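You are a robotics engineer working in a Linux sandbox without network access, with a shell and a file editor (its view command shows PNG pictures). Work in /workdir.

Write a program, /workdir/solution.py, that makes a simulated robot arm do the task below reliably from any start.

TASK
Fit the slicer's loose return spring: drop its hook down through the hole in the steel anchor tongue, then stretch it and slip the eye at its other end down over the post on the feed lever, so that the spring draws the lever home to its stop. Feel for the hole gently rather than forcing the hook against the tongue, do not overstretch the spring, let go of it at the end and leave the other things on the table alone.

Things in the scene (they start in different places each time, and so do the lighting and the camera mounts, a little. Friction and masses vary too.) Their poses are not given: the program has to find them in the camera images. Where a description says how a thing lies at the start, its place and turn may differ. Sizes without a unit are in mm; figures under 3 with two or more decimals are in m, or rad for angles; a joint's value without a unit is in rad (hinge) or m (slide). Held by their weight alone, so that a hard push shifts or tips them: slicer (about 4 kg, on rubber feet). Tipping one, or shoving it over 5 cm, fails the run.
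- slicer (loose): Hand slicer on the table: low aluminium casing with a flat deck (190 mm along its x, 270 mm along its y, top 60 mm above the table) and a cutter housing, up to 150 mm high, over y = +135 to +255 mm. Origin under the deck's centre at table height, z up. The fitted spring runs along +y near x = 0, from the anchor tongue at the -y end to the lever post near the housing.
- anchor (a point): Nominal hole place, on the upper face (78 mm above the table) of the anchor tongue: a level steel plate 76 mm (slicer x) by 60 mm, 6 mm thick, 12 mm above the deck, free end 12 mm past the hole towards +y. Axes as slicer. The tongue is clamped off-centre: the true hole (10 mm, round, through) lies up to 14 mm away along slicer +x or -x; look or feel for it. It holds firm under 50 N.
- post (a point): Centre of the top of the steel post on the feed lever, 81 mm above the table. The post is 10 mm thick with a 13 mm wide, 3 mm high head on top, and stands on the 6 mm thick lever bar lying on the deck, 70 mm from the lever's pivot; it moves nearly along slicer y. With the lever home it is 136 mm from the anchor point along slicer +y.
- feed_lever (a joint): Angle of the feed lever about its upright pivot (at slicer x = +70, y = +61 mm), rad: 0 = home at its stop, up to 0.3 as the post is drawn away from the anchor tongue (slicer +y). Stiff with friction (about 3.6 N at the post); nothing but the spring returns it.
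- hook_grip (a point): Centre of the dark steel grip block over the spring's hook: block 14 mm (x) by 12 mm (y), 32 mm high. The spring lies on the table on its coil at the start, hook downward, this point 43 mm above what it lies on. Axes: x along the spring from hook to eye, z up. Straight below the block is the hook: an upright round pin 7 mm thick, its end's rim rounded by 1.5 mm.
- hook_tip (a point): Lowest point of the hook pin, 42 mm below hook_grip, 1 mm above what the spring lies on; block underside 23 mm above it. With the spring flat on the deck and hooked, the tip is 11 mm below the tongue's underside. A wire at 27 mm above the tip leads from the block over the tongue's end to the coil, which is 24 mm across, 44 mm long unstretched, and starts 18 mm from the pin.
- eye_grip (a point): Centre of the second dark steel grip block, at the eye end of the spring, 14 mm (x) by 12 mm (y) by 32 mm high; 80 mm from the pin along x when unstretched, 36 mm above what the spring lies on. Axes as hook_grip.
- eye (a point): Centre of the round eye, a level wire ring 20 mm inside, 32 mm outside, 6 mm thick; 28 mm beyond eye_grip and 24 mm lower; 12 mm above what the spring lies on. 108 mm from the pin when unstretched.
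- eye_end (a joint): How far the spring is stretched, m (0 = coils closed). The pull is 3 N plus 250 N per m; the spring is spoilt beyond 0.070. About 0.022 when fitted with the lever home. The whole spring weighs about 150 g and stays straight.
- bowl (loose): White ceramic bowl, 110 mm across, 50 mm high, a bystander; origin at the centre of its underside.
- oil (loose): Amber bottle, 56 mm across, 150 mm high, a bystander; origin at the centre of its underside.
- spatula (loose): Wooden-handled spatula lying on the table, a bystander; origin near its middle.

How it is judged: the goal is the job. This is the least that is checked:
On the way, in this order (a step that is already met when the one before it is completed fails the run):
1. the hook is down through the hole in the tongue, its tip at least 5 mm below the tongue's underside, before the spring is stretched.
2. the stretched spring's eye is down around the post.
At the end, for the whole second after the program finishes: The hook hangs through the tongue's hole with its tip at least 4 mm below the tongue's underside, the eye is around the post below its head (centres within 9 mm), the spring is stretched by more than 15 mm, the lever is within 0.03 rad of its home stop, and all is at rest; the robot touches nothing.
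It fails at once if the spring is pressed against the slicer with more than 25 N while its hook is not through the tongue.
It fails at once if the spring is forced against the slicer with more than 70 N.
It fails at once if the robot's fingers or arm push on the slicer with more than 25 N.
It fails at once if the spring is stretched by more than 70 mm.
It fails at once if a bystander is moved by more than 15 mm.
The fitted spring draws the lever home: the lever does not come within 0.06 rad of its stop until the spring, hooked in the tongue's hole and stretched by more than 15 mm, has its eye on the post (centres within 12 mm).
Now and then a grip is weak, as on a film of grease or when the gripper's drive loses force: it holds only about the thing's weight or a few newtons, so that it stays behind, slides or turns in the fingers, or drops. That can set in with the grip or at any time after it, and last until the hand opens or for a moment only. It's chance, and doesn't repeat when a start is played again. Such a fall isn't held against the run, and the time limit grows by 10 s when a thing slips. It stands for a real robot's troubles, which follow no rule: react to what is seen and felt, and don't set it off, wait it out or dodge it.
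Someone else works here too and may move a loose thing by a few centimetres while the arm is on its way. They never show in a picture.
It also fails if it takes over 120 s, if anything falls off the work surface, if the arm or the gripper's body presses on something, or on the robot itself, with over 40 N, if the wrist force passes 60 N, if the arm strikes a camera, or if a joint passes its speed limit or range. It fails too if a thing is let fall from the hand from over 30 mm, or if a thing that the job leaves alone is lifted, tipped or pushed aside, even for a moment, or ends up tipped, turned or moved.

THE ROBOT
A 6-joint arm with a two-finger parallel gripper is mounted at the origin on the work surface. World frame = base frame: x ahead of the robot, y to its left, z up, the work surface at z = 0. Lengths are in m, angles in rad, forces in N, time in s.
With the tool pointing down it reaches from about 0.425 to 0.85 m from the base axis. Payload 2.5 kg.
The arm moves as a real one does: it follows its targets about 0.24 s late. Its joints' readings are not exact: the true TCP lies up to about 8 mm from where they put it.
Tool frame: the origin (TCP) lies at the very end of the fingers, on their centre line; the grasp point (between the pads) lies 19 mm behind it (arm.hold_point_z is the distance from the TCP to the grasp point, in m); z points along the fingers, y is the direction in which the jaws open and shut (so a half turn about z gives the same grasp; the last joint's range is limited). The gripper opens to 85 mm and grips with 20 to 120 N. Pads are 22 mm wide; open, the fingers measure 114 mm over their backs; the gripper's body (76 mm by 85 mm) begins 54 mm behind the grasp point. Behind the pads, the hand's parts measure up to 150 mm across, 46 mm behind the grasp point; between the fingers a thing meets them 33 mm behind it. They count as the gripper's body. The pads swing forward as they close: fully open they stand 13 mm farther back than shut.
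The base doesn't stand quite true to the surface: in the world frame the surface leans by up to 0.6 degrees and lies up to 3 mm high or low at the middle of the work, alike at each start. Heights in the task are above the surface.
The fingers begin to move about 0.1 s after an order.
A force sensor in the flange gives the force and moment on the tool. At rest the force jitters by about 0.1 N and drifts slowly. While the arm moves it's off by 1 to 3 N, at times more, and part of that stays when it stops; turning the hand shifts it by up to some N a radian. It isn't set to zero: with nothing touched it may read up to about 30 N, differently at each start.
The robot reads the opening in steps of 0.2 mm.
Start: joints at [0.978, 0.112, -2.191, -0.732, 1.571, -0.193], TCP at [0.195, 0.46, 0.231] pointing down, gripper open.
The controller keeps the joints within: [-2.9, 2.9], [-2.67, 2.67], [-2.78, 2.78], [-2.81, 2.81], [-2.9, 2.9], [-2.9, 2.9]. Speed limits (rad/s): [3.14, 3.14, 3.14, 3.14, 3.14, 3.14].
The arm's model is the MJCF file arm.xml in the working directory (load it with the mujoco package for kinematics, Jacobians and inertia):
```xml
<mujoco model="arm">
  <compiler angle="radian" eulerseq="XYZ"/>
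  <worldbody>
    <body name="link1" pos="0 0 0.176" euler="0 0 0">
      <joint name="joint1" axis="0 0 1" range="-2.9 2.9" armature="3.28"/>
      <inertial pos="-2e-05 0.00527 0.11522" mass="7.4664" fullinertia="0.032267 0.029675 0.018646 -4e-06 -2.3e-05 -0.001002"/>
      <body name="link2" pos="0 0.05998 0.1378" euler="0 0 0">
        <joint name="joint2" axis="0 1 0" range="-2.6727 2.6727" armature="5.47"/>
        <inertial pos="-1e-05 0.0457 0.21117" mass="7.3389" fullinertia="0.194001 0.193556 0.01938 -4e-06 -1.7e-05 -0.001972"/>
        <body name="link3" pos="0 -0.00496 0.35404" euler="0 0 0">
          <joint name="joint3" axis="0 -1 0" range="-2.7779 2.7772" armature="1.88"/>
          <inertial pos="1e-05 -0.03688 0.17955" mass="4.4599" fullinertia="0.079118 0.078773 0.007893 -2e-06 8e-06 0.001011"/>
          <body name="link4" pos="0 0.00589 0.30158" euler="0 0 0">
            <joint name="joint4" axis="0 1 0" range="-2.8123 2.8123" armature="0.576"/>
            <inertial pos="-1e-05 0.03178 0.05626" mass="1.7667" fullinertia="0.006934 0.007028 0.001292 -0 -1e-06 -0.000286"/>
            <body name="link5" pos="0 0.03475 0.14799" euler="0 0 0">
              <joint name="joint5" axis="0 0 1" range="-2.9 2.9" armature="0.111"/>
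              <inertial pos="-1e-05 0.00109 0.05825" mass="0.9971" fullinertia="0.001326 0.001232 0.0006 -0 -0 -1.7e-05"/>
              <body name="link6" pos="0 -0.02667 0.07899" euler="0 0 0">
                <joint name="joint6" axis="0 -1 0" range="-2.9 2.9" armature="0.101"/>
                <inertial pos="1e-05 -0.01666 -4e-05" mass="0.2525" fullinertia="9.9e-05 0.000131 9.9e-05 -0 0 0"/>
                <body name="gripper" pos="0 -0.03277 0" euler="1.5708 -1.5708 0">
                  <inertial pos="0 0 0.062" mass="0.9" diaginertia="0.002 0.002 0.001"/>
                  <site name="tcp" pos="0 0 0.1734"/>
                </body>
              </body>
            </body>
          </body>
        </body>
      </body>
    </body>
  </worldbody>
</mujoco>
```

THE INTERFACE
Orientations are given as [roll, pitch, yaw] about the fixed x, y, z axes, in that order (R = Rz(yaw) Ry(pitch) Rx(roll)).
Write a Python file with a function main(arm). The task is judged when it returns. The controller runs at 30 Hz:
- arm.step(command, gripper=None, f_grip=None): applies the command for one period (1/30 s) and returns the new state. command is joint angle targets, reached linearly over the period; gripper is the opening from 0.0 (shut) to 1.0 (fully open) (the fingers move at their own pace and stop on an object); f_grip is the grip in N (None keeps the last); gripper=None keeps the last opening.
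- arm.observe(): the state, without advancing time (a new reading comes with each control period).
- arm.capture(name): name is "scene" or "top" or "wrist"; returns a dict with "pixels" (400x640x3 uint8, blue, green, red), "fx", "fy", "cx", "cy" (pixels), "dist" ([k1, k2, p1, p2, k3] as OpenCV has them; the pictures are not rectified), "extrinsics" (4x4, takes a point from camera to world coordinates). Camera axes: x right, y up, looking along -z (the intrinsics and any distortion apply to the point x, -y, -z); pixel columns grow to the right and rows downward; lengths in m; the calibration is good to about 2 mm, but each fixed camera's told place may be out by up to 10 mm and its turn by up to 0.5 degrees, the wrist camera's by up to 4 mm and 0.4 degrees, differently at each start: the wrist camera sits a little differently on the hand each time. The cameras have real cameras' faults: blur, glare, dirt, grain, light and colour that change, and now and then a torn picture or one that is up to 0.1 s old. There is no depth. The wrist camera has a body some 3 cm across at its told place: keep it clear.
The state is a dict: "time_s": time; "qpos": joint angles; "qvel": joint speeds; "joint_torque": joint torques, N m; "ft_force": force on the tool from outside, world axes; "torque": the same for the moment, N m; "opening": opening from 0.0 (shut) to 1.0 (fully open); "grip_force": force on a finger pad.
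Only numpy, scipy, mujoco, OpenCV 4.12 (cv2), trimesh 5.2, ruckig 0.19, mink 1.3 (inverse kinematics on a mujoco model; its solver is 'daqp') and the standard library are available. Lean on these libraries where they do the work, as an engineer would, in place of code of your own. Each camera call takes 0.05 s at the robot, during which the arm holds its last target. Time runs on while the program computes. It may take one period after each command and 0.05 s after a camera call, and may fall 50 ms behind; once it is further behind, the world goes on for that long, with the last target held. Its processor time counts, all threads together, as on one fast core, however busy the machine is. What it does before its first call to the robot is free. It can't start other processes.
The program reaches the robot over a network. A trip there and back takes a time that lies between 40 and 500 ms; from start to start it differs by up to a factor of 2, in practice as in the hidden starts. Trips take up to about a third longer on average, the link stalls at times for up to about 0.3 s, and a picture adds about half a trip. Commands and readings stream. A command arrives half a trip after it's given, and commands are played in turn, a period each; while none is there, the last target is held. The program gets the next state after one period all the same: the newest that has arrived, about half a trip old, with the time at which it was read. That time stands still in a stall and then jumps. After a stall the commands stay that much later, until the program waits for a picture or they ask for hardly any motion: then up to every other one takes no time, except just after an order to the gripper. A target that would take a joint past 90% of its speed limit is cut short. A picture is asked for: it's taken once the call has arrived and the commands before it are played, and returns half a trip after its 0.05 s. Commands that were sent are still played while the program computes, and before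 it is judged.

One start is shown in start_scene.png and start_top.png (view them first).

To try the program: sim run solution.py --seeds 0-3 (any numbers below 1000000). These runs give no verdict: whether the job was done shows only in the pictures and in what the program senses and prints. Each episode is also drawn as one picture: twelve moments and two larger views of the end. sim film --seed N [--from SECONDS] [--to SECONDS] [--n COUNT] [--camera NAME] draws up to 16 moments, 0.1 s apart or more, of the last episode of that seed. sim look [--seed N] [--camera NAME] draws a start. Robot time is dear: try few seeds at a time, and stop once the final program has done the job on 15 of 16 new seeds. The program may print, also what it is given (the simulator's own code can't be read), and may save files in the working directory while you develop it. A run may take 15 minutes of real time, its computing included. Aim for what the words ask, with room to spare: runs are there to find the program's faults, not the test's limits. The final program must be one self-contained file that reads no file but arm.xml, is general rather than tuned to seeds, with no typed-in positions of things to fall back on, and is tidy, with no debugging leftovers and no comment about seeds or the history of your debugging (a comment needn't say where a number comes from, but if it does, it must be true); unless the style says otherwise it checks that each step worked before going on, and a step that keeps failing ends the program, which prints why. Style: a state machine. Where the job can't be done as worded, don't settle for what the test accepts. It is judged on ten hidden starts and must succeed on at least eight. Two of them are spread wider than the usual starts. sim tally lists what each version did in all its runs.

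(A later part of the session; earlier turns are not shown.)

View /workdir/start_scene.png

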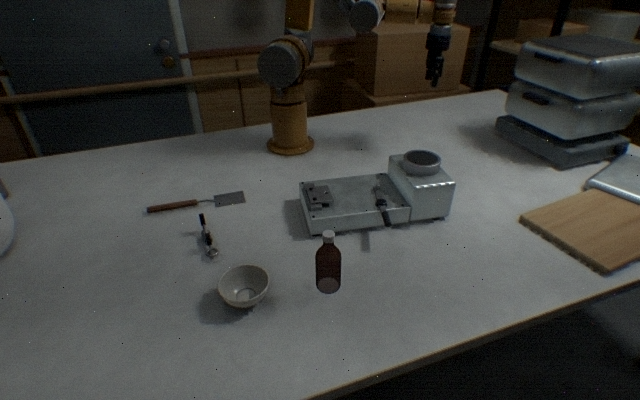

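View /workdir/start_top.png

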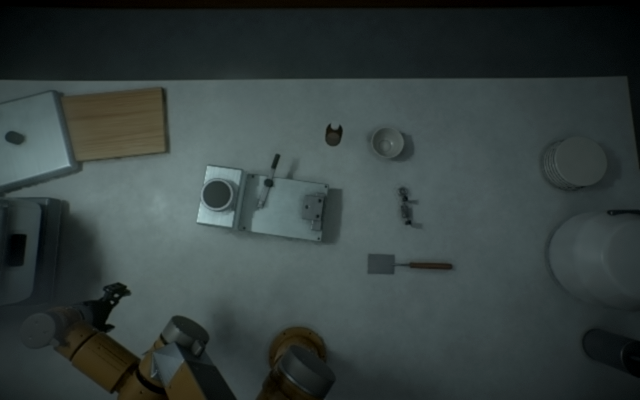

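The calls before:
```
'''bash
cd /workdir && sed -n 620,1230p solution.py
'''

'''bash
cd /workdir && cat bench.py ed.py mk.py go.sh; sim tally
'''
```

```text
        self.stale = 0  # periods without a new reading
        self.waited = 0.0  # time since the target last changed
        self.holding = False
        self.home = self.forward(self.q)
        self.mount = np.linalg.inv(self.forward(self.q)) @ View(arm.capture("wrist")).camera

    @property
    def pose(self):
        return self.forward(self.q)

    @property
    def gap(self):
        return self.state["opening"] * STROKE

    def force(self, readings=6):
        return np.mean(list(self.forces)[-readings:], axis=0)

    def forward(self, q):
        self.kinematics.update(q)
        return self.kinematics.get_transform_frame_to_world("tcp", "site").as_matrix()

    def solve(self, pose, seed):
        self.kinematics.update(np.clip(seed, -self.joint_limit, self.joint_limit))
        self.task.set_target(mink.SE3.from_matrix(pose))
        for _ in range(30):
            if np.abs(self.task.compute_error(self.kinematics)).max() < 2e-5:
                return self.kinematics.q.copy()
            velocity = mink.solve_ik(self.kinematics, [self.task], 1.0, "daqp", damping=1e-8, limits=self.limits)
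            self.kinematics.integrate_inplace(velocity, 1.0)
        return None

    def joints_for(self, pose):
        """Joints with the elbow up that reach a pose, or None."""
        azimuth = heading(pose[:3, 3] - 0.2 * pose[:3, 2]) - 0.12
        turn = wrap(azimuth + np.pi / 2 - heading(pose[:3, 1]) + np.pi)
        for last in (turn, -turn)[:1 + (abs(turn) > 2)]:
            q = self.solve(pose, np.array([azimuth, 0.4, -1.9, -0.8, np.pi / 2, last]))
            if q is not None:
                return q
        return None

    def step(self, q, opening=None, grip=None):
        before, moved = self.state["time_s"], np.abs(q - self.q).max() > 1e-7
        self.q, self.state = q, self.arm.step(q, opening, grip)
        self.waited = 0.0 if moved else self.waited + self.state["time_s"] - before
        self.stale = self.stale + 1 if self.state["time_s"] == before else 0
        if not self.stale:
            self.forces.append(self.state["ft_force"])

    def hold(self, seconds):
        for _ in range(round(seconds / PERIOD)):
            self.step(self.q)

    def at_rest(self):
        """Whether the readings show the arm standing on its target, or held off it for some time."""
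        arrived = self.waited > 0.3 and np.abs(self.state["qpos"] - self.q).max() < 1e-3
        return self.waited > 1.6 or np.abs(self.state["qvel"]).max() < 0.008 and (arrived or self.waited > 0.9)

    def settle(self):
        while not self.at_rest():
            self.step(self.q)

    def has_block(self):
        return 8 * MM < self.gap < 18 * MM

    def grip_is_weak(self):
        return self.state["grip_force"] < GRIP_FORCE / 2

    def check_grip(self):
        if self.holding and not self.has_block():
            raise Slipped(f"the fingers stand {self.gap / MM:.0f} mm apart")

    def follow(self, path, length, speed, stop=None):
        """Follow path(0..1), a joint path of some length, at up to speed. False if stop() cut it short."""
        probes = np.array([path(u) for u in np.linspace(0, 1, 7)])
        sweep = 6 * (np.abs(np.diff(probes, axis=0)) / JOINT_SPEEDS).max()  # the time the busiest joint needs
        rate = 1 / max(length / speed, sweep, 0.1)
        request, profile = ruckig.InputParameter(1), ruckig.Trajectory(1)
        request.target_position = [1.0]
        ramp = 0.15 + min(0.35, 2 * length * rate + sweep * rate)
        request.max_velocity = [rate]
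        request.max_acceleration = [1.5 * rate / ramp]
        request.max_jerk = [5 * rate / ramp ** 2]
        ruckig.Ruckig(1).calculate(request, profile)
        for t in np.arange(PERIOD, profile.duration + PERIOD, PERIOD):
            self.step(path(profile.at_time(min(t, profile.duration))[0][0]))
            while stop and self.stale > 3:
                self.step(self.q)
            self.check_grip()
            if stop and stop():
                return False
        while stop and not self.at_rest():
            self.step(self.q)
            self.check_grip()
            if stop():
                return False
        return True

    def line_to(self, goal):
        """Joint path that takes the tool point along a straight line. The hand turns the way its joints allow."""
        q0, q1, start = self.q, self.joints_for(goal), self.pose[:3, 3]
        if q1 is None:
            raise Abort(f"the arm can't reach {goal[:3, 3].round(3)} with the hand turned as needed")

        def path(u):
            seed = q0 + u * (q1 - q0)
            pose = self.forward(seed)
            pose[:3, 3] = start + u * (goal[:3, 3] - start)
            q = self.solve(pose, seed)
            return seed if q is None else q

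        return path

    def move(self, goal, speed=0.35, stop=None):
        return self.follow(self.line_to(goal), np.linalg.norm((goal - self.pose)[:3, 3]), speed, stop)

    def press(self, goal, speed, limit):
        """Move until the goal is reached (True), or back off to where more than limit N pushed the tool up (False)."""
        self.settle()
        rest = self.force()[2]
        if self.move(goal, speed, lambda: self.force(2)[2] - rest > limit):
            return True
        self.move(raised(self.forward(self.state["qpos"]), MM), 0.05)
        return False

    def set_gap(self, gap):
        self.holding = False
        self.step(self.q, gap / STROKE, GRIP_FORCE)

    def release(self):
        self.set_gap(OPEN_GAP)
        for _ in range(60):
            self.step(self.q)
            if abs(self.gap - OPEN_GAP) < 2 * MM:
                break

    def grip(self):
        self.set_gap(0)
        for _ in range(50):
            self.step(self.q)
            if self.state["grip_force"] > 0.8 * GRIP_FORCE or self.gap < 3 * MM:
                break
        self.hold(0.2)
        self.holding = True
        self.check_grip()

    def look(self, pause=0.55):
        """A wrist picture, pause s after the last move. Its `tool` is the tool's pose when it was taken."""
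        self.hold(pause - self.waited)
        view = View(self.arm.capture("wrist"))
        view.tool = view.camera @ np.linalg.inv(self.mount)
        self.step(self.q)
        view.blockers = finger_boxes(view.tool, self.state["opening"])
        self.check_grip()
        return view


# ---------------------------------------------------------------- the job

GRASP = pointing_down(mm(80, 0, 30), -np.pi / 2)  # the tool, in the spring's frame
TRAVEL_Z = 0.21  # fingertip height at which a held spring clears the bottle and the housing
HOVER = 1.5 * MM  # the held spring stays this far above the deck
TILT = 0.115  # rad by which the hooked spring is raised to pass its eye over the post
SPRING_RATE = 250
MOST_STRETCH = 62 * MM
ARM_GIVE = 3 * MM  # about how far the arm yields to the stretched spring
# Balls (x, y, z, radius) that stand for the hand and the spring in clearance checks; fingers first.
HAND_BALLS = np.array([mm(0, 22, -18, 14), mm(0, -22, -18, 14), mm(0, 42, -65, 26), mm(0, -42, -65, 26),
                       mm(0, 0, -105, 46), mm(0, 0, -160, 46), mm(0, 0, -215, 60), mm(74, -13, -144, 22)])
SPRING_BALLS = np.array([mm(0, 0, 5, 5), mm(0, 0, 48, 10), mm(24, 0, 12, 12), mm(56, 0, 12, 12), mm(108, 0, 12, 16)])
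# Places to feel for the hole, round where it was seen: a wider pattern after each miss.
PECKS = [[r * MM * np.array([np.cos(a), np.sin(a), 0]) for r, n in rings for a in np.arange(n) * 2 * np.pi / n]
         for rings in ([(0, 1)], [(0, 1), (3, 6)], [(5.5, 10)])]
ATTEMPTS = 6


def is_square(held):
    """Whether a spring at this pose in the tool frame hangs the way it must for hooking."""
    return angle(GRASP @ held) < 0.4


def placed(pose, balls):
    return np.c_[apply(pose, balls[:, :3]), balls[:, 3]]


class Job:
    """Each state is a method that returns the next state, or None when the job is done.

    survey > inspect > seek > approach > lift > carry > aim > hook > stretch > seat > ease > withdraw > verify.
    A slip leads to recover, and from there back to seek or approach. A spring that lies on its side, or
    points where the last joint can't follow, goes through set_down and is taken anew."""

    def __init__(self, arm):
        self.robot = Robot(arm)
        self.slicer = None
        self.bystanders = None
        self.guesses = []  # poses at which to look for the spring
        self.spring = None  # as last seen lying
        self.held = None  # pose of the spring's eye end in the tool frame
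        self.dropped = False  # the spring may lie any way up, and on the slicer
        self.shifted = False  # the spring has moved in the fingers since it was gripped
        self.hooked = False
        self.misses = 0  # rounds of feeling that did not find the hole
        self.unloaded = np.zeros(3)  # force reading before the stretch
        self.aim_point = None  # where the eye is steered to

    def run(self):
        state, visits = self.survey, Counter()
        while state:
            visits[state.__name__] += 1
            if visits[state.__name__] > ATTEMPTS:
                raise Abort(f"the step '{state.__name__}' was tried {ATTEMPTS} times")
            self.say(state.__name__)
            try:
                state = state()
            except Slipped as slip:
                self.say(f"  slip: {slip}")
                state = self.recover

    def say(self, text):
        print(f"{self.robot.state['time_s']:5.1f} s  {text}")

    # ---- getting about

    def table(self):
        return self.slicer.pose[2, 3]

    def floor_at(self, point):
        """Height of what a spring with its middle over a point lies on."""
        x, y, _ = apply(np.linalg.inv(self.slicer.pose), point)
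        return self.table() + DECK_Z * (abs(x) < 100 * MM and abs(y) < 140 * MM)

    def clearance(self, balls):
        """Least distance from some balls to the slicer and the bystanders."""
        centres, columns = balls[:, :3], self.bystanders
        gaps = [np.linalg.norm(np.maximum(np.abs(apply(np.linalg.inv(pose), centres)) - half, 0), axis=1)
                for pose, half in slicer_boxes(self.slicer.pose)]
        beside = np.linalg.norm(centres[:, None, :2] - columns[:, :2], axis=2) - columns[:, 2]
        gaps.append(np.hypot(np.maximum(beside, 0), np.maximum(centres[:, 2:] - columns[:, 3], 0)).min(1))
        return (np.min(gaps, axis=0) - balls[:, 3]).min()

    def is_clear(self, tool):
        """Whether the hand, and the spring if it is held, keep off everything."""
        balls = placed(tool, HAND_BALLS)
        if self.robot.holding:
            balls = np.vstack([balls, placed(tool @ self.held, SPRING_BALLS)])
        return self.clearance(balls) > 12 * MM and (balls[:, 2] - balls[:, 3]).min() > self.table() + 5 * MM

    def reachable(self, tool):
        return all(self.robot.joints_for(pose) is not None for pose in (tool, at_height(tool, TRAVEL_Z)))

    def travel(self, goal):
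        """Go straight to a goal that is near, if the way is clear; otherwise up, across and down."""
        robot = self.robot
        path = robot.line_to(goal)
        near = np.linalg.norm((goal - robot.pose)[:2, 3]) < 0.07 and max(goal[2, 3], robot.pose[2, 3]) < TRAVEL_Z - 0.03
        if not (near and all(self.is_clear(robot.forward(path(u))) for u in np.linspace(0.1, 1, 10))):
            if robot.pose[2, 3] < TRAVEL_Z - 0.03:
                robot.move(at_height(robot.pose, TRAVEL_Z))
            if goal[2, 3] < TRAVEL_Z:
                robot.move(at_height(goal, TRAVEL_Z))
        robot.move(goal)

    def view_pose(self, xy, z, yaw):
        """A pose, turned as near yaw as the arm allows, that has a place on the table in the wrist picture."""
        for turn in (0, 0.5, -0.5, 1.5, -1.5, np.pi):
            pose = pointing_down([*xy, z], yaw + turn) @ frame((0.2 * z - 0.04) * X)
            distance = np.linalg.norm(pose[:2, 3])
            pose[:2, 3] *= np.clip(distance, REACH[0], REACH[1] - 0.05) / distance
            if self.robot.joints_for(pose) is not None:
                return pose
        raise Abort(f"the arm can't look at {xy.round(3)}")

    def see(self, find, enough, tries=2):
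        """What find(view) makes of wrist pictures, taken until its quality is enough; None if it never is."""
        for _ in range(tries):
            found = find(self.robot.look())
            if found.quality() >= enough:
                return found
        self.say(f"  no good match in the picture ({found.quality():.2f})")
        return None

    # ---- planning with the spring

    def plan_grasp(self, spring):
        """Tool pose that takes the eye block of a spring at some pose, or None."""
        if spring[2, 2] > 0.85:
            level = frame(apply(spring, EYE_BLOCK), heading(spring[:, 0]) * Z) @ frame(-EYE_BLOCK)
            tool = (level if spring[2, 2] > 0.997 else spring) @ GRASP
            return next((tool for tool in (tool, tool @ frame(rotvec=np.pi * Z)) if self.reachable(tool)), None)
        # On its side: lean the hand towards the block's top, so that the opposite lean stands the spring up.
        # With no room to lean, take it from straight above and move it to where there is room.
        roll = np.arctan2(spring[2, 1], spring[2, 2])
        side = np.sign(roll)
        for lean, tip in ((0.8, mm(80, 4.5 * side, 35)), (0.65, mm(80, 3 * side, 36)), (0.0, mm(80, -4 * side, 39))):
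            base = spring @ frame(tip, (lean * side - roll) * X) @ pointing_down((0, 0, 0), -np.pi / 2)
            for tool in sorted((base, base @ frame(rotvec=np.pi * Z)), key=lambda tool: -tool[2, 0]):
                if (lean == 0 or self.clearance(placed(tool, HAND_BALLS[4:])) > 8 * MM) and self.reachable(tool):
                    return tool
        return None

    def plan_set_down(self):
        """Tool pose that puts the held spring on a free part of the table, where the next grasp can be a better one."""
        now = self.robot.pose @ self.held
        here = apply(now, MIDDLE)[:2]
        places = (here + (dx, dy) for dx in np.arange(-10, 11) * 0.03 for dy in np.arange(-15, 16) * 0.03)
        places = [p for p in places if REACH[0] + 0.06 < np.linalg.norm(p) < REACH[1] - 0.1 and abs(heading(p)) < 0.7
                  and self.clearance(np.array([[*p, self.table(), 0.075]])) > 15 * MM]
        rest = max(UPRIGHT + ON_SIDE, key=lambda rest: 0.45 * rest[2, 2] - (rest @ np.linalg.inv(self.held))[2, 2])
        for place in sorted(places, key=lambda p: np.linalg.norm(p - here))[:60]:
            for turn in np.radians([0, 45, -45, 90, -90, 135, -135, 180]):
                spring = frame([*place, self.table()], (heading(now[:, 0]) + turn) * Z) @ rest
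                tool = spring @ np.linalg.inv(self.held)
                if self.clearance(placed(tool, HAND_BALLS)) < 20 * MM or not self.reachable(tool):
                    continue
                then = self.plan_grasp(spring)
                if then is not None and (is_square(np.linalg.inv(then) @ spring) or then[2, 2] > -0.75):
< truncated lines 318-325 >
...    flat = frame(hole + (DECK_Z + HOVER - ANCHOR[2]) * up)
        flat[:3, :3] = np.c_[np.cross(side, up), side, up]
        return flat @ turn_about(13.5 * MM * Z, -tilt * Y) @ frame(stretch * X) @ np.linalg.inv(self.held)

    def stretch_to(self, point):
        return np.linalg.norm((point - self.slicer.hole())[:2]) - EYE[0]

    def eye_pose(self, point, tilt=0.0):
        """Tool pose that has the hooked spring stretched so that its eye comes down on a point."""
        if self.stretch_to(point) > MOST_STRETCH:
            raise Abort("reaching the post would overstretch the spring")
        return self.hooked_pose(point, tilt, self.stretch_to(point))

    def resting_point(self):
        """Where the eye is when the spring has all but drawn the lever to its stop."""
        home = apply(self.slicer.pose, POST_HOME)
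        return home - 3.5 * MM * unit(home - self.slicer.hole())

    def pull(self):
        """Force with which the spring draws the hand towards the hole."""
        return (self.unloaded - self.robot.force(3)) @ unit(self.slicer.post() - self.slicer.hole())

    def eye_is_down(self):
        """Whether the hand is where it has the stretched spring's eye round the post."""
        eye = apply(self.robot.pose @ self.held, EYE)
        return eye[2] < self.slicer.post()[2] and self.stretch_to(eye) > 15 * MM

    def watch_spring(self, view, stretch=0.0):
        """Check that the spring sits in the hand as before, follow it if not, and mask it in the view."""
        spring = assess(view, Spring(view.tool @ self.held @ frame(-stretch * X), [stretch]))
        if spring.in_hand_quality() < 0.6:
            starts = [frame(-sag * MM * Z) @ turn_about(mm(80, 0, 42), roll * X)
                      for sag in (0, 6, 12) for roll in (0, -0.2, 0.2)]
            found = max((fit(view, Spring(spring.pose @ start, [stretch]), [3 * MM] * 3 + [0.15, 0.05, 0.03, FIXED],
                             EYE_BLOCK + stretch * X, WIDE) for start in starts), key=Spring.in_hand_quality)
            held = np.linalg.inv(view.tool) @ found.eye_end()
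            shift = np.linalg.norm(apply(held, EYE) - apply(self.held, EYE))
            if max(spring.in_hand_quality(), found.in_hand_quality()) < 0.4:
                raise Slipped("the spring is not to be seen in the hand")
            if shift > 3 * MM and found.in_hand_quality() > spring.in_hand_quality() + 0.2:
                self.say(f"  the spring has shifted {shift / MM:.0f} mm in the hand")
                self.held, self.shifted, spring = held, True, found
        if not self.hooked:  # Hanging free it is clear of its shadow, and is measured best.
            found = best_fit(view, spring, [2 * MM] * 3 + [0.02, 0.008, 0.012, FIXED], EYE_BLOCK, 2 * MM, NARROW)
            if found.seen["ring"] > 0.6 and found.seen["hook block"] > 0.6:
                self.held, spring = np.linalg.inv(view.tool) @ found.pose, found
        view.blockers += spring.cover()
        return view

    def check_firm(self, view, stretch=0.0):
        self.watch_spring(view, stretch)
        if self.shifted or self.robot.grip_is_weak():
            raise Slipped("the grip is not firm enough for the pull")

    # ---- states

    def survey(self):
        """Find everything roughly in the top picture."""
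        view = View(self.robot.arm.capture("top"), [(self.robot.pose @ frame(-0.15 * Z), mm(90, 90, 170))])
        score, pose = slicer_guess(view)
        if score < 0.3:
            self.say(f"  no slicer in the top picture ({score:.2f})")
            return self.survey
        colour_mask = coloured(view)
        view.blockers += slicer_boxes(pose)
        view.usable &= ~ndimage.binary_dilation(ndimage.binary_opening(colour_mask), iterations=4)
        self.guesses = spring_guesses(view, UPRIGHT + ON_SIDE if self.dropped else UPRIGHT)
        if self.dropped:
            self.guesses.insert(1, pose @ frame(mm(0, -75, 60), np.pi / 2 * Z))
        if self.slicer and self.slicer.seen:
            return self.seek
        self.slicer, self.bystanders = Slicer(pose), find_bystanders(view, colour_mask)
        return self.inspect

    def inspect(self):
        """Measure the slicer, its tongue and its lever from above."""
        rough = self.slicer.pose
        self.travel(pointing_down(apply(rough, mm(15, -15, 270)), heading(rough[:, 0])))
        found = self.see(lambda view: find_slicer(view, rough), 0.6, 3)
        if not found:
            return self.stand_back
        self.slicer = found
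        self.say(f"  tongue {found.joints[0] / MM:+.1f} mm off centre, lever at {found.joints[1]:.2f} rad")
        return self.seek

    def stand_back(self):
        """Clear the top camera's view."""
        self.travel(self.robot.home)
        self.robot.hold(0.4)
        return self.survey

    def seek(self):
        """Look from above at the places where the spring may be."""
        self.hooked = False
        while self.guesses:
            guess = self.guesses.pop(0)
            xy = apply(guess, MIDDLE)[:2]
            if self.dropped:
                self.travel(self.view_pose(xy, TRAVEL_Z + 0.06, heading(xy)))
                floors = [self.table(), self.table() + DECK_Z]
                found = self.see(lambda view: find_spring(view, xy, 0.15, floors, UPRIGHT + ON_SIDE, self.floor_at), 0.6, 1)
            else:
                self.travel(self.view_pose(xy, TRAVEL_Z, heading(guess[:, 0]) - np.pi / 2))
                found = self.see(lambda view: find_spring(view, xy, 0.09, [self.table()], UPRIGHT), 0.55)
            if found:
                self.spring = found
                return self.approach
        self.dropped = True
        return self.stand_back

    def approach(self):
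        """Bring the open fingers round the eye block, looking again on the way, and close them."""
        robot = self.robot
        robot.set_gap(OPEN_GAP)
        upright = self.spring.pose[2, 2] > 0.85
        spread = [4 * MM] * 3 + ([0.08, 0.03] if self.dropped else [0.02, 0.015]) + [0.04, FIXED]

        def find_again(view):
            near = best_fit(view, self.spring, spread, MIDDLE)
            if near.quality() > 0.65:
                return near
            middle = apply(self.spring.pose, MIDDLE)
            moved = find_spring(view, middle, 0.06, [middle[2] - MIDDLE[2]], UPRIGHT if upright else ON_SIDE)
            return max(near, moved, key=Spring.quality)

        tool = self.plan_grasp(self.spring.pose)
        if tool is None:
            raise Abort("the spring lies where the hand can't take it")
        above = tool @ frame(-40 * MM * Z)
        self.travel(above)
        found = self.see(find_again, 0.5)
        if not found:
            self.guesses = [self.spring.pose]
            return self.seek
        self.spring, planned, tool = found, tool, self.plan_grasp(found.pose)
        if tool is None or np.linalg.norm((tool - planned)[:3, 3]) > 12 * MM or angle(np.linalg.inv(planned) @ tool) > 0.2:
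            self.say("  the spring is not where it was")
            return self.approach
        robot.move(tool @ frame(-37 * MM * Z), 0.08)
        if upright:
            free = robot.press(tool, 0.03, 4)
        else:
            free = robot.press(tool @ frame(-7 * MM * Z), 0.03, 4) and robot.press(tool, 0.009, 3)
        down = free or robot.pose[2, 3] < tool[2, 3] + 7 * MM
        found = down and self.see(lambda view: fit(view, self.spring, spread, MIDDLE), 0.45)
        if not found:
            self.say("  the block is not between the fingers")
            robot.move(above, 0.15)
            return self.approach
        self.spring, self.held, self.shifted = found, np.linalg.inv(robot.pose) @ found.pose, False
        robot.grip()
        return self.lift

    def lift(self):
        """Raise the spring a little, and see that it has come along."""
        robot, lying = self.robot, self.spring.pose
        tip, shank = apply(np.linalg.inv(self.slicer.tongue()) @ lying, np.array([HOOK_TIP, mm(0, 0, 16)]))
        in_hole = np.linalg.norm((shank - ANCHOR)[:2]) < 6 * MM and tip[2] < 70 * MM and is_square(self.held)
        start = robot.pose
        robot.move(raised(start, 2 * MM if in_hole else 22 * MM), 0.08)
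        # The pads have centred the block and squared it up, but left its roll and its height as they were.
        roll = np.arctan2(-self.held[0, 2], -self.held[2, 2])
        square = frame(rotvec=roll * Y) @ frame(rotvec=np.pi * (self.held[1, 0] > 0) * Z) @ np.linalg.inv(GRASP)
        square[:3, 3] += apply(self.held, EYE_BLOCK) * (1, 0, 1) - apply(square, EYE_BLOCK)
        spread = [3 * MM, 0.5 * MM, 0.25 * MM, 0.02, 0.008, 0.015, FIXED]
        for _ in range(2):
            view = robot.look()
            found = fit(view, Spring(view.tool @ square), spread, EYE_BLOCK, WIDE)
            held = np.linalg.inv(view.tool) @ found.pose
            shift = np.linalg.norm((apply(held, EYE_BLOCK) - apply(square, EYE_BLOCK))[::2])
            if found.in_hand_quality() > 0.55 and shift < 3.5 * MM and not robot.grip_is_weak():
                break
        else:
            self.say("  the spring has not come along with the hand")
            robot.holding, self.dropped = False, True
            robot.press(start, 0.012, 4)
            return self.let_go
        self.held, self.hooked = held, in_hole
        if in_hole:
            robot.move(self.hooked_pose(self.slicer.post()), 0.03)
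            return self.stretch
        return self.carry if is_square(held) else self.set_down

    def set_down(self):
        """Put the held spring down on the table."""
        robot, tool = self.robot, self.plan_set_down()
        self.travel(raised(tool, 24 * MM))
        robot.holding = False
        if robot.press(raised(tool, 6 * MM), 0.025, 3):
            robot.press(raised(tool, -12 * MM), 0.005, 2)
        return self.let_go

    def let_go(self):
        """Open the hand and draw it back, to take the spring anew."""
        robot = self.robot
        self.spring, self.hooked = Spring(robot.pose @ self.held), False
        robot.release()
        robot.move(robot.pose @ frame(-45 * MM * Z), 0.15)
        return self.approach

    def carry(self):
        """Take the spring over the slicer, and see whether that still stands where it did."""
        known, self.hooked = self.slicer, False
        self.travel(at_height(self.hooked_pose(known.post()), TRAVEL_Z))
        found = self.see(lambda view: find_slicer(self.watch_spring(view), known.pose), 0.55)
        if not found:
            self.robot.move(self.robot.pose @ frame(mm(-20, 20, -40)))
            found = self.see(lambda view: find_slicer(self.watch_spring(view), known.pose), 0.5)
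        if not found:
            return self.carry
        if not self.dropped and found.lever_quality() < known.lever_quality():
            found.joints[1] = known.joints[1]
        self.slicer = found
        return self.aim

    def aim(self):
        """Measure the hole from close by, with the hook a little to one side of it, until two pictures agree."""
        if not is_square(self.held):
            return self.set_down
        self.robot.move(raised(self.hooked_pose(self.slicer.post()), 42 * MM) @ frame(mm(-10, 16, 0)), 0.2)
        holes = []
        for _ in range(4):
            view = self.watch_spring(self.robot.look(0.65))
            found = fit(view, self.slicer, [2 * MM] * 3 + [0.005, 0.005, 0.008, 0.5 * MM, 0.01], ANCHOR)
            if np.mean([found.seen[name] for name in ("tongue", "screw", "hole", "pivot")]) > 0.5:
                if any(np.linalg.norm(found.hole() - hole) < 0.8 * MM for hole in holes):
                    self.slicer = found
                    return self.hook
                holes.append(found.hole())
        self.say("  the hole is not where it was")
        return self.carry

    def hook(self):
        """Feel for the hole with light touches, then lower the hook through it."""
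        robot = self.robot
        goal = self.hooked_pose(self.slicer.post())
        rim = ANCHOR[2] - DECK_Z - HOVER - HOOK_TIP[2]  # height above the goal at which the tip meets the tongue
        robot.move(raised(goal, rim + 12 * MM), 0.1)
        for peck in PECKS[self.misses % len(PECKS)]:
            there = frame(peck) @ goal
            robot.move(raised(there, rim + 3 * MM), 0.04)
            if robot.press(raised(there, rim - 5 * MM), 0.006, 3.5):
                if robot.press(there, 0.008, 4.5) or robot.pose[2, 3] < there[2, 3] + 4 * MM:
                    self.slicer.pose, self.hooked = frame(peck) @ self.slicer.pose, True
                    return self.let_go if self.shifted or robot.grip_is_weak() else self.stretch
            self.say("  the hook met the tongue")
            robot.move(raised(there, rim + 3 * MM), 0.04)
        self.misses += 1
        return self.aim

    def stretch(self):
        """Tilt the spring about its hook and draw the eye to above the post. The pull proves that the hook holds."""
        robot, post = self.robot, self.slicer.post()
        self.unloaded = robot.force()
        self.aim_point = post + ARM_GIVE * unit(post - self.slicer.hole())
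        robot.move(self.hooked_pose(post, TILT), 0.03)
        self.check_firm(robot.look())
        self.unloaded = robot.force(2)
        arrived = robot.move(self.eye_pose(self.aim_point, TILT), 0.03, lambda: self.pull() > 25)
        if not arrived or self.pull() < 0.5 * SPRING_RATE * self.stretch_to(self.aim_point):
            raise Slipped(f"the spring pulls with {self.pull():.1f} N")
        self.say(f"  the spring pulls with {self.pull():.1f} N")
        return self.seat

    def seat(self):
        """Centre the eye over the post by sight, and swing it down."""
        robot = self.robot
        along = unit((self.aim_point - self.slicer.hole()) * (1, 1, 0))
        for _ in range(3):
            view = robot.look()
            self.check_firm(view, self.stretch_to(self.slicer.post()))
            seen = fit(view, self.slicer, [1.5 * MM, 1.5 * MM, 0.5 * MM, 0.003, 0.003, 0.005, FIXED, 0.01], POST_HOME, NARROW)
            # The eye moves outwards a little as it swings down.
            miss = (seen.post() - apply(view.tool @ self.held, EYE)) * (1, 1, 0) - 0.8 * MM * along
            self.aim_point = self.aim_point + np.clip(miss, -4 * MM, 4 * MM)
            robot.move(self.eye_pose(self.aim_point, TILT), 0.03)
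            if np.linalg.norm(miss) < 3 * MM:
                break
        side = np.cross(Z, along)
        for nudge in (0 * side, along, side, -side, -along):
            point = self.aim_point + 3 * MM * nudge
            robot.move(self.eye_pose(point, TILT), 0.03)
            if robot.press(self.eye_pose(point), 0.008, 7) or robot.pose[2, 3] < self.eye_pose(point)[2, 3] + 4 * MM:
                return self.ease
            self.say("  the eye met the post's head")
            robot.move(self.eye_pose(point, TILT), 0.03)
        return self.slacken
```

```text
from ld import *
import importlib.util,glob,sys
from multiprocessing import Pool
sp=importlib.util.spec_from_file_location('old','d/v2.py'); old=importlib.util.module_from_spec(sp); sp.loader.exec_module(old)
pts=np.array([HOOK_TIP,EYE])
def job(k):
    rng=np.random.default_rng(1); P,V=load(k); out=[]
    gap=[p['s']['opening']*85 for p in P]; g=next(i for i in range(3,len(P)) if gap[i]<15)
    base=V(g-1).tool@np.linalg.inv(GRASP)
    if assess(V(g-1),fit(V(g-1),Spring(base),[.003]*3+[.03,.02,.03,1e-6],MIDDLE)).quality()<.5: return []
    for name,i in (('hover',g-2),('down',g-1),('lift',g),('carry',g+2 if k in('ce73','a2a8','f602','e1db','453c','86c0','5dbd') else g+1)):
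        if i>=len(P) or name=='carry' and gap[i]>15: continue
        v=V(i); S=base if i<g else v.tool@np.linalg.inv(GRASP); spread=[.004]*3+[.02,.015,.04,1e-6]
        st=lambda T,a:Spring(T@frame(rng.uniform(-1,1,3)*a*[.002,.002,.004])@turn_about(MIDDLE,rng.uniform(-1,1,3)*a*[.015,.01,.045]))
        ref=max((fit(v,st(S,1.2),spread,MIDDLE,WIDE) for n in range(25)),key=lambda s:s.match)
        en=[];eo=[];t=0
        for n in range(8):
            s=st(ref.pose,1); t0=time.process_time(); a=best_fit(v,s,spread,MIDDLE); t+=time.process_time()-t0; b=old.fit_at_any_depth(v,old.Spring(s.pose),spread,MIDDLE)
            en.append(np.abs(apply(a.pose,pts)-apply(ref.pose,pts)).max()*1e3); eo.append(np.abs(apply(b.pose,pts)-apply(ref.pose,pts)).max()*1e3)
        ref_t=apply(np.linalg.inv(V(max(i,g-1)).tool)@ref.pose,HOOK_TIP)*1e3
        out.append((k,name,max(en),sum(x>2 for x in en),sum(x>2 for x in eo),t/8,ref_t,ref.quality(),ref.in_hand_quality()))
    return out
ks=[f[2:6] for f in glob.glob('d/????.pkl')]
R=sum(Pool(4).map(job,ks),[])
for r in R: print(r[0],r[1],'worst %.1f bad new %d old %d  t %.2f'%r[2:6],r[6],'q %.2f %.2f'%r[7:])
print(sum(r[3] for r in R),sum(r[4] for r in R),8*len(R))
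class Ed:
    def __init__(s): s.t=open('solution.py').read()
    def r(s,a,b):
        assert s.t.count(a)>=1,a
        s.t=s.t.replace(a,b)
    def between(s,a,b,new):
        i=s.t.index(a); j=s.t.index(b,i+1); s.t=s.t[:i]+new+s.t[j:]
    def save(s): open('solution.py','w').write(s.t)
import sys
s=open('solution.py').read()
extra=open(sys.argv[1]).read() if len(sys.argv)>1 else ''
s+='''
import pickle,traceback,os,zlib
np.set_printoptions(precision=2,suppress=True,linewidth=170)
_main=main
class Rec:
    def __init__(s,a): s.a=a; s.pics=[]; s.log=[]; s.s=a.observe()
    def observe(s): return s.a.observe()
    def step(s,q,g=None,f=None): s.s=s.a.step(q,g,f); s.log.append((np.array(q),s.s)); s.s['time_s']>116 and not hasattr(s,'k') and s.save(); return s.s
    def save(s): s.k='%04x'%(zlib.crc32(s.pics[0]['pixels'].tobytes())&0xffff); print('saved',s.k); pickle.dump((s.pics,s.log),open(f'd/{s.k}.pkl','wb'))
    def capture(s,n): c=s.a.capture(n); s.pics.append({**c,'name':n,'s':s.s}); return c
'''+extra+'''
def main(arm):
    r=Rec(arm)
    try: _main(r)
    except Exception: traceback.print_exc(); print(traceback.format_exc())
    r.save()
'''
open('dev.py','w').write(s)
# usage: go.sh seed state delay gap dur
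echo "$2 $3 $4 $5" > inj.txt; python mk.py inj.py; sim run dev.py --seeds $1 | grep -v "^ *ev \|^ *held \| q 0\."
versions 1-1: 1 runs
version 2, e1.py: 1 runs, on seeds 0; peak wrist force 1 N, highest fall 0 mm, largest shift of a thing to be left alone 0 mm
version 3, e2.py: 1 runs, on seeds 0; peak wrist force 12 N, highest fall 0 mm, largest shift of a thing to be left alone 0 mm
version 4, e3.py: 1 runs, on seeds 0; peak wrist force 12 N, highest fall 0 mm, largest shift of a thing to be left alone 0 mm
version 5, e4.py: 1 runs, on seeds 0; peak wrist force 7 N, highest fall 1 mm, largest shift of a thing to be left alone 0 mm
version 6, dev.py: 2 runs, on seeds 1-2; peak wrist force 19 N, highest fall 0 mm, largest shift of a thing to be left alone 0 mm
version 7, dev.py: 3 runs, on seeds 2-4; peak wrist force 13 N, highest fall 2 mm, largest shift of a thing to be left alone 0 mm
version 8, dev.py: 4 runs, on seeds 4-7; peak wrist force 14 N, highest fall 0 mm, largest shift of a thing to be left alone 0 mm
version 9, dev.py: 2 runs, on seeds 8-9; peak wrist force 22 N, highest fall 119 mm, largest shift of a thing to be left alone 0 mm
version 10, dev.py: 5 runs, on seeds 8-9,11-13; peak wrist force 20 N, highest fall 117 mm, largest shift of a thing to be left alone 0 mm
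version 11, dev.py: 1 runs, on seeds 10; peak wrist force 12 N, highest fall 0 mm, largest shift of a thing to be left alone 0 mm
version 12, solution.py: 16 runs, on seeds 100-115; peak wrist force 14 N, highest fall 3 mm, largest shift of a thing to be left alone 0 mm
version 13, dev.py: 2 runs, on seeds 108,111; peak wrist force 12 N, highest fall 4 mm, largest shift of a thing to be left alone 0 mm
The program as it stands hasn't run.
```

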